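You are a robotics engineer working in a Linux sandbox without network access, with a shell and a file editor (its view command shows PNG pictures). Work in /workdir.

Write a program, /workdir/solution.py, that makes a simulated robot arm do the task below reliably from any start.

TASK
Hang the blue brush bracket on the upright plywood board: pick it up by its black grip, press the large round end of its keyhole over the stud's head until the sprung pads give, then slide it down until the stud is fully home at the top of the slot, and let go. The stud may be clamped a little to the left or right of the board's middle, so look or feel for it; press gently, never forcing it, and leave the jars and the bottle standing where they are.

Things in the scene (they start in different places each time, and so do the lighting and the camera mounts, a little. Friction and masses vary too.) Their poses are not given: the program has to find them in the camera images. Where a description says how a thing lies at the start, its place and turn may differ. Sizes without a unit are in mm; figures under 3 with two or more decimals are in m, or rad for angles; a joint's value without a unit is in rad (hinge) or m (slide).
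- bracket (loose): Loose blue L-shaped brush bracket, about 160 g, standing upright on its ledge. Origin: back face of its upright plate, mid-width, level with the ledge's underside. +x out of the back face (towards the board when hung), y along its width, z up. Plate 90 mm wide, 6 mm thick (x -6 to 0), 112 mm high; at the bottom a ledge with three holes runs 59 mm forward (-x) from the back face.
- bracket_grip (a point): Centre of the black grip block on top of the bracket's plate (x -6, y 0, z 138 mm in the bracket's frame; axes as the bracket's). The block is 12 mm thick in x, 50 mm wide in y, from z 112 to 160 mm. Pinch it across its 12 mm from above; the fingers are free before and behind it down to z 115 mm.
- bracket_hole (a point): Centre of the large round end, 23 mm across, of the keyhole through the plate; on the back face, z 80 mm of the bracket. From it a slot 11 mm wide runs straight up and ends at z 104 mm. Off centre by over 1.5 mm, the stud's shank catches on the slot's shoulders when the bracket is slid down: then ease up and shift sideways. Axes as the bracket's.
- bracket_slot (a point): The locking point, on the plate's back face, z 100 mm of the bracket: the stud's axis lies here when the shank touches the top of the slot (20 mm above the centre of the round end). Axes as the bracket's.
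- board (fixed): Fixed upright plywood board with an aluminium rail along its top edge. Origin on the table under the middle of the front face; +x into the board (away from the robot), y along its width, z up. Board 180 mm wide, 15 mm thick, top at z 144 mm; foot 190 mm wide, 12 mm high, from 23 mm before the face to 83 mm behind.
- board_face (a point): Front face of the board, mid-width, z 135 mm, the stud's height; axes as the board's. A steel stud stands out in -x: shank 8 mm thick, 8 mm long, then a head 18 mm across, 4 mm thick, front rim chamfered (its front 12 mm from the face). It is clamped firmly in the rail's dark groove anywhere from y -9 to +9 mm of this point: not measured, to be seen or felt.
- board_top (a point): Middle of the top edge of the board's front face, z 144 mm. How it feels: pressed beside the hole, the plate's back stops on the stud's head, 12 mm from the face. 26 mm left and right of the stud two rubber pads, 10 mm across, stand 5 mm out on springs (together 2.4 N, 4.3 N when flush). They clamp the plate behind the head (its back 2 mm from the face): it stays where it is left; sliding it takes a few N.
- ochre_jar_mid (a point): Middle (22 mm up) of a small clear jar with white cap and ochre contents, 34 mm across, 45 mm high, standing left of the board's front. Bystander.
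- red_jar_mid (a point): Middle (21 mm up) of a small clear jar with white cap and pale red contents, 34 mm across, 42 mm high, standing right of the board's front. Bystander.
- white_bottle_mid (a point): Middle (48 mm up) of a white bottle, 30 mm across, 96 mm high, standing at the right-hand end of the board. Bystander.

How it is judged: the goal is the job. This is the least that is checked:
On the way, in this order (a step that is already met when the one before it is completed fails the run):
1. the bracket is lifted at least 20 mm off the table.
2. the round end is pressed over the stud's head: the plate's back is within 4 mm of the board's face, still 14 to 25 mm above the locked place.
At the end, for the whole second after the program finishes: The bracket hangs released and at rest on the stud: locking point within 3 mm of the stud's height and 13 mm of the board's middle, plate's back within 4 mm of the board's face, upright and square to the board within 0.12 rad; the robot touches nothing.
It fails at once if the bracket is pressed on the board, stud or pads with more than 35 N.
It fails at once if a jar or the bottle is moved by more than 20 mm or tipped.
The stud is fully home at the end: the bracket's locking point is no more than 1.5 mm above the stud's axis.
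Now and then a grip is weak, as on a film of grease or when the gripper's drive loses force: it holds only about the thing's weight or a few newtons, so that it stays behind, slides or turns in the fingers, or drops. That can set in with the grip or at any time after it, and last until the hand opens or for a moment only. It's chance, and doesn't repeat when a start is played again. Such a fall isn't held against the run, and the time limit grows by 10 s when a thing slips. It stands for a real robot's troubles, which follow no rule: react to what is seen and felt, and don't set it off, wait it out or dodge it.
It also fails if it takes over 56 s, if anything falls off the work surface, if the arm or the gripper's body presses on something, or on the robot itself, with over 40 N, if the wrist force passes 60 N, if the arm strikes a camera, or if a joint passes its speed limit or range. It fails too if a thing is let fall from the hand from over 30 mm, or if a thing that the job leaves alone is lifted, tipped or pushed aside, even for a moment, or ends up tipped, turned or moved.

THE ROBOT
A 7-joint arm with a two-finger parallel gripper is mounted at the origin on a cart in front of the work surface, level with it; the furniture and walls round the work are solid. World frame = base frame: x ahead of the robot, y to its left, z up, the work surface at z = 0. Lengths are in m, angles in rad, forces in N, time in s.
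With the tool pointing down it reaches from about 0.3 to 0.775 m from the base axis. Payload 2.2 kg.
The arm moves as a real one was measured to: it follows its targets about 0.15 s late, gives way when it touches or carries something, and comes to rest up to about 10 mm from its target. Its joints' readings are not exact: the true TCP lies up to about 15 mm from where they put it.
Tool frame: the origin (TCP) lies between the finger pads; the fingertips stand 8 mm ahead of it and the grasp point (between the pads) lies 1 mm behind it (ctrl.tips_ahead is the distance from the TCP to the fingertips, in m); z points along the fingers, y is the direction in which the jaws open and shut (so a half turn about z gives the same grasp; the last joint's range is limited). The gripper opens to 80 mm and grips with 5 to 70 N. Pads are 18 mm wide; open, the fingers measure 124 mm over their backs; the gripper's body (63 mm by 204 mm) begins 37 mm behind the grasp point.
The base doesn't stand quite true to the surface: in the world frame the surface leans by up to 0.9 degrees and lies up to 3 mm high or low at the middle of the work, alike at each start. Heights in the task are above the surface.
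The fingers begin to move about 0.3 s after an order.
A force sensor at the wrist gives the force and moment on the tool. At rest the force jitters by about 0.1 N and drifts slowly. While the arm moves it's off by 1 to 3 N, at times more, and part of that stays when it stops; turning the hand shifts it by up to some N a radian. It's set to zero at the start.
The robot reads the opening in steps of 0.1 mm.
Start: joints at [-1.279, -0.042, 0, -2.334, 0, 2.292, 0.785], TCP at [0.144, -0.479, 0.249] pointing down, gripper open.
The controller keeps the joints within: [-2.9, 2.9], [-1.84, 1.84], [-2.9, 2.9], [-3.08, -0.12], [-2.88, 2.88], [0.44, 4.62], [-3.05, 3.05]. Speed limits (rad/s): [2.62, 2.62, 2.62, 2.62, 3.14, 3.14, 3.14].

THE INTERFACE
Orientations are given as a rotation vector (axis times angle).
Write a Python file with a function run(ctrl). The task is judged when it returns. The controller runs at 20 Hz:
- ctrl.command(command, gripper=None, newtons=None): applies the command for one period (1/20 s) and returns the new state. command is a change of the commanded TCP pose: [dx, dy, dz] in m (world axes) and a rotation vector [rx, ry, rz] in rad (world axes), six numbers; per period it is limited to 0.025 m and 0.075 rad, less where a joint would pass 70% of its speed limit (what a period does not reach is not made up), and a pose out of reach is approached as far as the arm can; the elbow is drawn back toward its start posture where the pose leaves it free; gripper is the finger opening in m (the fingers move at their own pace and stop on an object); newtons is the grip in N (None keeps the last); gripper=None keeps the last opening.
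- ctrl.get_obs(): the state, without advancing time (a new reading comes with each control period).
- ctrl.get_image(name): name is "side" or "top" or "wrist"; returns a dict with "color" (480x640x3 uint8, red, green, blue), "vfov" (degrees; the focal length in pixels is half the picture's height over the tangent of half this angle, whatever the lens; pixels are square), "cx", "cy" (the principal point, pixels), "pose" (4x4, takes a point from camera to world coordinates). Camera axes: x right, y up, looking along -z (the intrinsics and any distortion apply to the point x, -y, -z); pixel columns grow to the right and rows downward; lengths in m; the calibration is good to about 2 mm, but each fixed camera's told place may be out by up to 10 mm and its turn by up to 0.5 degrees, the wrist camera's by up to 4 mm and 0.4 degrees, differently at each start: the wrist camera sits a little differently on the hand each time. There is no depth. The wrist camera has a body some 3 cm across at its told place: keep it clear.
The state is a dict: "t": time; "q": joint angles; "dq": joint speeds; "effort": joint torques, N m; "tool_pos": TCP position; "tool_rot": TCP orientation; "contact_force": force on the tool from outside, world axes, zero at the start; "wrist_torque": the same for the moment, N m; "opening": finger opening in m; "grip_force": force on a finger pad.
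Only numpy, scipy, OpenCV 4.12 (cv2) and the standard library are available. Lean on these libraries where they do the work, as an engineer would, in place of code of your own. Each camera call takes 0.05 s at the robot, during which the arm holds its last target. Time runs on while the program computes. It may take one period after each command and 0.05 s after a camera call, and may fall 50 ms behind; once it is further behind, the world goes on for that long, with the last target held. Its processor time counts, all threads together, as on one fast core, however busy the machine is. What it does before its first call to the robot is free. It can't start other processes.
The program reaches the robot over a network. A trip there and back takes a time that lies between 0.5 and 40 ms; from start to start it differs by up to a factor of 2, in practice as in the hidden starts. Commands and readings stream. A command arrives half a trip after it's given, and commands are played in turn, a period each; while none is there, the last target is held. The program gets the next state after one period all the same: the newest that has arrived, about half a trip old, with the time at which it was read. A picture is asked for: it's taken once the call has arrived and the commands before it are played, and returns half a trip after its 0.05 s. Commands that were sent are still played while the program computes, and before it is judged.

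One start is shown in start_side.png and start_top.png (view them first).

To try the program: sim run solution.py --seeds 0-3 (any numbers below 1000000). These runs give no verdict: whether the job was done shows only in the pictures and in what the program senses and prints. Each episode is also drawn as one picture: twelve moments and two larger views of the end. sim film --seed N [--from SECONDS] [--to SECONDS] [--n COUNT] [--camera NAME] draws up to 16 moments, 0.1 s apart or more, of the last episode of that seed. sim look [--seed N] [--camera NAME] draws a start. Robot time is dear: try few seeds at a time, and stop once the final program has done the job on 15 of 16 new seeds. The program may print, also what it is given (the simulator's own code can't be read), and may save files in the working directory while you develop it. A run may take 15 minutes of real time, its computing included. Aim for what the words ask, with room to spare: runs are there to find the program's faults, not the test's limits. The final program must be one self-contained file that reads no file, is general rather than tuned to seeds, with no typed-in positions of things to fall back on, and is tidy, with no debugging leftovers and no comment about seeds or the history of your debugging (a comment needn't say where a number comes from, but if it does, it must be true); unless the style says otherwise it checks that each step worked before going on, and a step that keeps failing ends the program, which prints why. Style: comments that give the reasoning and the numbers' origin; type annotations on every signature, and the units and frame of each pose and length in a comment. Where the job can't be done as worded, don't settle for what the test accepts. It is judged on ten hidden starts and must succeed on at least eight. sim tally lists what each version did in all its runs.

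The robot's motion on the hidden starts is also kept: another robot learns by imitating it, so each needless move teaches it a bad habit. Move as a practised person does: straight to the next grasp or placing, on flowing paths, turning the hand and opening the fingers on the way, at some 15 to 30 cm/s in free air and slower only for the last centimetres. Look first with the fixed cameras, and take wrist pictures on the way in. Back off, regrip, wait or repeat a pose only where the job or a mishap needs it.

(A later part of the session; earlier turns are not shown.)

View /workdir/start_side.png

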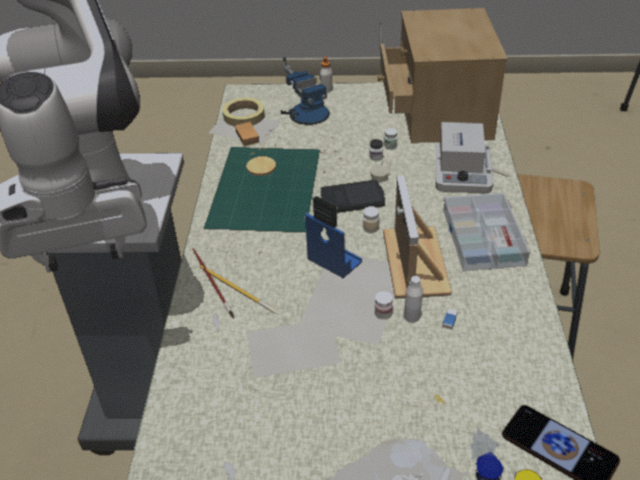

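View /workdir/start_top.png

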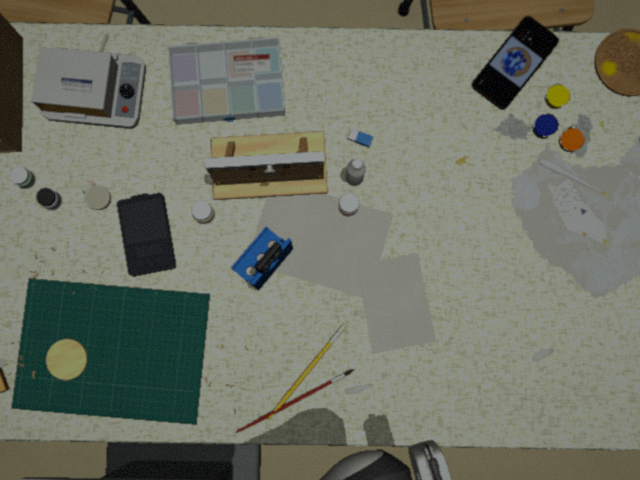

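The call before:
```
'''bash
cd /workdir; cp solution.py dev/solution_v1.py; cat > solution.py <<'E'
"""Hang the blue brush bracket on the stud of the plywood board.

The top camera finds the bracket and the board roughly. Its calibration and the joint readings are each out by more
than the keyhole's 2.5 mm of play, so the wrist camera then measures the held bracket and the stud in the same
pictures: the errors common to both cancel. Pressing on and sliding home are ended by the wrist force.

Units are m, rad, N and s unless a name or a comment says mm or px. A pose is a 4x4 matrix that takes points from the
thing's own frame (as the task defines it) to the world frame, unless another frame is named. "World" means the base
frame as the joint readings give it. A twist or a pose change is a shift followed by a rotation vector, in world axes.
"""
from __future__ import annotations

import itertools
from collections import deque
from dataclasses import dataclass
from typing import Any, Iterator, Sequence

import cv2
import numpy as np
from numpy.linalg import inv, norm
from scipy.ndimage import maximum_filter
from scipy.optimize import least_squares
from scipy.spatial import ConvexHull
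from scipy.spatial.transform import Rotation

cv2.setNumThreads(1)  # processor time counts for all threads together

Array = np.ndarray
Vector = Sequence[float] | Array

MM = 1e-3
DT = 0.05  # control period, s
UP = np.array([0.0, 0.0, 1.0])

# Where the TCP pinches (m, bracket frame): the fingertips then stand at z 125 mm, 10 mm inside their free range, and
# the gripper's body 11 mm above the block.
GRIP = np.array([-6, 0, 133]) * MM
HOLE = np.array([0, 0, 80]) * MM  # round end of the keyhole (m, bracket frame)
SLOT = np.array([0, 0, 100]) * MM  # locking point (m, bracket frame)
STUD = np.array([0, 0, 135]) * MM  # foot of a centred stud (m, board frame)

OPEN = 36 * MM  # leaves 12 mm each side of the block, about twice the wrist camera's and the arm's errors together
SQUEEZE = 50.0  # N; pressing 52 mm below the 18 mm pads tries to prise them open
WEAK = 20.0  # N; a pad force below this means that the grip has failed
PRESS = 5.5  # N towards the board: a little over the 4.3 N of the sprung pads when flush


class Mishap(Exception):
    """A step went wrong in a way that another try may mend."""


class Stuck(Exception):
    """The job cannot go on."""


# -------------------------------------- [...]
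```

```text
seed 22: ran (9.92 s, 0.05 s of it while the program computed)
  : {'wrist_N': 12.89, 'joint_speed': 0.48}
    REC r83b9c7
       1.27-1.27 see_bracket -> True bracket [ 438.9 -326.4    5.2] [-1.3 -0.3 -5.3] sup 0.95 0.00
       1.63-1.63 see_bracket -> True bracket [ 440.2 -327.2    6.6] [-1.5 -0.2 -5.3] sup 0.96 0.00
       1.95-3.10 close -> None 
       4.11-4.11 look_ahead -> True stud [ 579.  -284.1  140.1] y 0.4 sup 0.83 0.87 hole [-108.6   -8.4   18.9]
       4.62-4.62 look_ahead -> True stud [ 579.2 -284.8  141.4] y -0.2 sup 0.77 0.92 hole [-49.6   4.2   0.5]
       5.03-5.03 look_ahead -> True stud [ 579.1 -285.5  142.3] y -0.2 sup 0.92 0.90 hole [-26.7   0.1  -1.7]
       4.11-6.45 press_once -> True hole [ 0.6 -0.3 -0.1] F [-6.1  0.4  1.3] rot [-0.1  1.3 -0. ] grip 50
       6.45-7.45 slide_once -> True hole [  0.3  -1.  -21.1] F [-9.2  2.3 11.1] rot [-0.3  0.9 -0.2] grip 50
       6.45-7.50 slide -> None hole [ -0.   -0.6 -21.5] F [-8.7  1.6 11.3] rot [-0.2  1.1 -0.2] grip 50 sup 0.98 0.00
    Hung after 8.6 s; the locking point is seen -0.9 mm above the stud.
       7.50-8.57 release -> None sup 0.86 0.00
seed 44: ran (12.19 s)
  : {'wrist_N': 14.34, 'joint_speed': 0.26}
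    REC r33eded
       1.92-1.92 see_bracket -> True bracket [ 586.5 -199.7    4.6] [-1.   0.  19.3] sup 0.75 0.00
       2.28-2.28 see_bracket -> True bracket [ 585.3 -201.8    8.7] [-1.2  0.2 19.9] sup 0.81 0.00
       2.49-3.64 close -> None 
       6.41-6.41 look_ahead -> True stud [ 487.9 -402.7  145.4] y -7.5 sup 0.85 0.76 hole [-100.4   13.6    7.8]
       6.92-6.92 look_ahead -> True stud [ 489.1 -401.6  146.3] y -6.7 sup 0.63 0.77 hole [-50.7   3.9   0.1]
       7.33-7.33 look_ahead -> True stud [ 488.  -402.5  147. ] y -6.7 sup 0.89 0.86 hole [-25.8   0.1  -1.4]
       6.41-8.65 press_once -> True hole [ 0.3  0.4 -0.1] F [-5.9  0.8  1.6] rot [ 0.3  1.  -0. ] grip 50
       8.65-9.70 slide_once -> True hole [ -0.5  -0.  -21.5] F [-7.3  3.3  9.7] rot [ 0.7  1.7 -0.2] grip 50
       8.65-9.75 slide -> None hole [ -0.8   0.3 -21.6] F [-8.1  4.2 12.3] rot [ 0.8  1.9 -0.2] grip 50 sup 0.97 0.00
    Hung after 10.8 s; the locking point is seen -0.1 mm above the stud.
       9.75-10.82 release -> None sup 0.89 0.00
seed 60: ran (12.93 s)
  : {'wrist_N': 12.58, 'joint_speed': 0.49}
    REC r355348
       1.87-1.87 see_bracket -> True bracket [ 522.5 -158.3    0.2] [   1.8   -0.9 -178.3] sup 0.73 0.00
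       2.23-2.23 see_bracket -> True bracket [ 521.4 -160.6    3.7] [   1.4    0.4 -178.6] sup 0.84 0.00
       2.38-3.53 close -> None 
       7.40-7.40 look_ahead -> True stud [ 526.1 -383.2  140.7] y 8.0 sup 0.69 0.56 hole [-99.1  -3.3   2.7]
       7.87-7.87 look_ahead -> True stud [ 525.6 -383.7  142.5] y 7.2 sup 0.79 0.86 hole [-52.5   2.3  -1. ]
       8.23-8.23 look_ahead -> True stud [ 524.1 -384.6  142.5] y 6.9 sup 0.88 0.92 hole [-27.4  -0.   -1.4]
       7.40-9.50 press_once -> True hole [-0.3  0.4 -0.1] F [-5.6  0.6  1.5] rot [0.4 1.1 0. ] grip 50
       9.50-10.45 slide_once -> True hole [ -1.1  -1.2 -20.2] F [-7.7  3.3  7.7] rot [ 0.7  1.7 -0.2] grip 50
       9.50-10.50 slide -> None hole [ -1.3  -1.  -20.3] F [-7.7  3.  10.7] rot [ 0.8  2.1 -0.1] grip 50 sup 0.99 0.00
    Hung after 11.6 s; the locking point is seen +0.8 mm above the stud.
       10.50-11.57 release -> None sup 0.98 0.00
seed 129: ran (11.91 s)
  : {'wrist_N': 13.13, 'joint_speed': 0.48}
    REC r7a7f9e
       1.62-1.62 see_bracket -> True bracket [ 523.  -252.2    4.2] [   0.5   -1.3 -111.2] sup 0.85 0.00
       2.03-2.03 see_bracket -> True bracket [ 524.3 -252.5    5.4] [   0.5   -1.3 -111.2] sup 0.90 0.00
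       2.30-3.40 close -> None 
       6.32-6.32 look_ahead -> True stud [ 513.6 -407.7  141.4] y 5.8 sup 0.85 0.79 hole [-97.3   0.8   6.5]
       6.78-6.78 look_ahead -> True stud [ 514.2 -408.2  142. ] y 5.1 sup 0.90 0.89 hole [-49.7   4.3   0.2]
       7.13-7.13 look_ahead -> True stud [ 514.  -408.1  142.8] y 5.1 sup 0.92 0.93 hole [-27.    0.2  -2.1]
       6.32-8.44 press_once -> True hole [ 0.4  0.3 -0.2] F [-6.6  0.8  1.5] rot [0.3 1.  0. ] grip 50
       8.44-9.44 slide_once -> True hole [ -0.3  -0.4 -20.9] F [-7.8  3.  10.6] rot [ 0.5  1.5 -0.1] grip 50
       8.44-9.49 slide -> None hole [ -0.5   0.1 -20.5] F [-7.8  3.  11.2] rot [0.6 1.7 0. ] grip 50 sup 0.99 0.00
    Hung after 10.6 s; the locking point is seen -0.4 mm above the stud.
       9.49-10.55 release -> None sup 0.98 0.00
seed 90: ran (10.87 s, 0.07 s of it while the program computed)
  : {'wrist_N': 13.84, 'joint_speed': 0.43}
    REC r541b8a
       1.28-1.28 see_bracket -> True bracket [ 448.4 -392.7    6. ] [   0.7   -1.4 -114.7] sup 0.86 0.00
       1.65-1.65 see_bracket -> True bracket [ 449.6 -393.4    6.8] [   0.7   -1.5 -114.6] sup 0.91 0.00
       1.92-3.07 close -> None 
       5.13-5.13 look_ahead -> True stud [ 573.5 -340.8  141.6] y 4.1 sup 0.95 0.94 hole [-98.6  -1.    7.1]
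       5.65-5.65 look_ahead -> True stud [ 573.9 -340.8  142. ] y 4.2 sup 0.90 0.94 hole [-54.4   4.9   1.2]
       6.02-6.02 look_ahead -> True stud [ 573.9 -340.9  142.3] y 3.9 sup 0.94 0.98 hole [-28.3  -0.8  -2.1]
       5.13-7.43 press_once -> True hole [ 0.1 -1.1 -0.4] F [-5.7 -0.1  1.6] rot [-0.4  1.4  0.8] grip 50
       7.43-8.38 slide_once -> True hole [  0.   -0.6 -20.4] F [-10.6   1.5  12.1] rot [-0.3  0.9 -0.1] grip 50
       7.43-8.43 slide -> None hole [ -0.2  -0.5 -20.5] F [-9.5  1.2 11.4] rot [-0.2  1.2 -0.1] grip 50 sup 0.99 0.00
    Hung after 9.5 s; the locking point is seen +0.5 mm above the stud.
       8.43-9.50 release -> None sup 0.98 0.00
seed 58: ran (10.2 s, 0.05 s of it while the program computed)
  : {'wrist_N': 14.3, 'joint_speed': 0.59}
    REC rb697a1
       1.17-1.17 see_bracket -> True bracket [ 423.3 -441.8    7.5] [ -1.2  -0.8 -38.8] sup 0.93 0.00
       1.43-1.43 see_bracket -> True bracket [ 423.8 -442.5    8.2] [ -1.2  -0.9 -38.9] sup 0.98 0.00
       1.75-2.90 close -> None 
       3.25 held True moved [1.9 0.9 1.1] [0.3 0.  0.1] sup 0.66 0.00 grip 50
       4.32-4.32 look_ahead -> True stud [ 562.  -320.5  142.5] y 6.0 sup 0.82 0.77 hole [-101.   -16.3   10.5]
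       4.98-4.98 look_ahead -> True stud [ 563.1 -320.3  142.4] y 6.2 sup 0.86 0.87 hole [-51.5   3.8   0.8]
       5.35-5.35 look_ahead -> True stud [ 562.8 -320.7  142.9] y 6.0 sup 0.91 0.83 hole [-28.2  -0.4  -2.7]
       4.32-6.77 press_once -> True hole [ 0.2 -0.3 -0.2] F [-6.   0.3  2.4] rot [ 0.2  1.2 -0. ] grip 50
       6.77-7.72 slide_once -> True hole [ -0.2  -0.3 -20.5] F [-10.1   1.3  14.4] rot [-0.2  1.1  0. ] grip 50
       6.77-7.77 slide -> None hole [ -0.6  -0.1 -20.6] F [-9.7  1.3 12.1] rot [-0.2  1.3 -0.1] grip 50 sup 0.99 0.00
    Hung after 8.8 s; the locking point is seen +0.4 mm above the stud.
       7.77-8.82 release -> None sup 0.92 0.00
6 run
```

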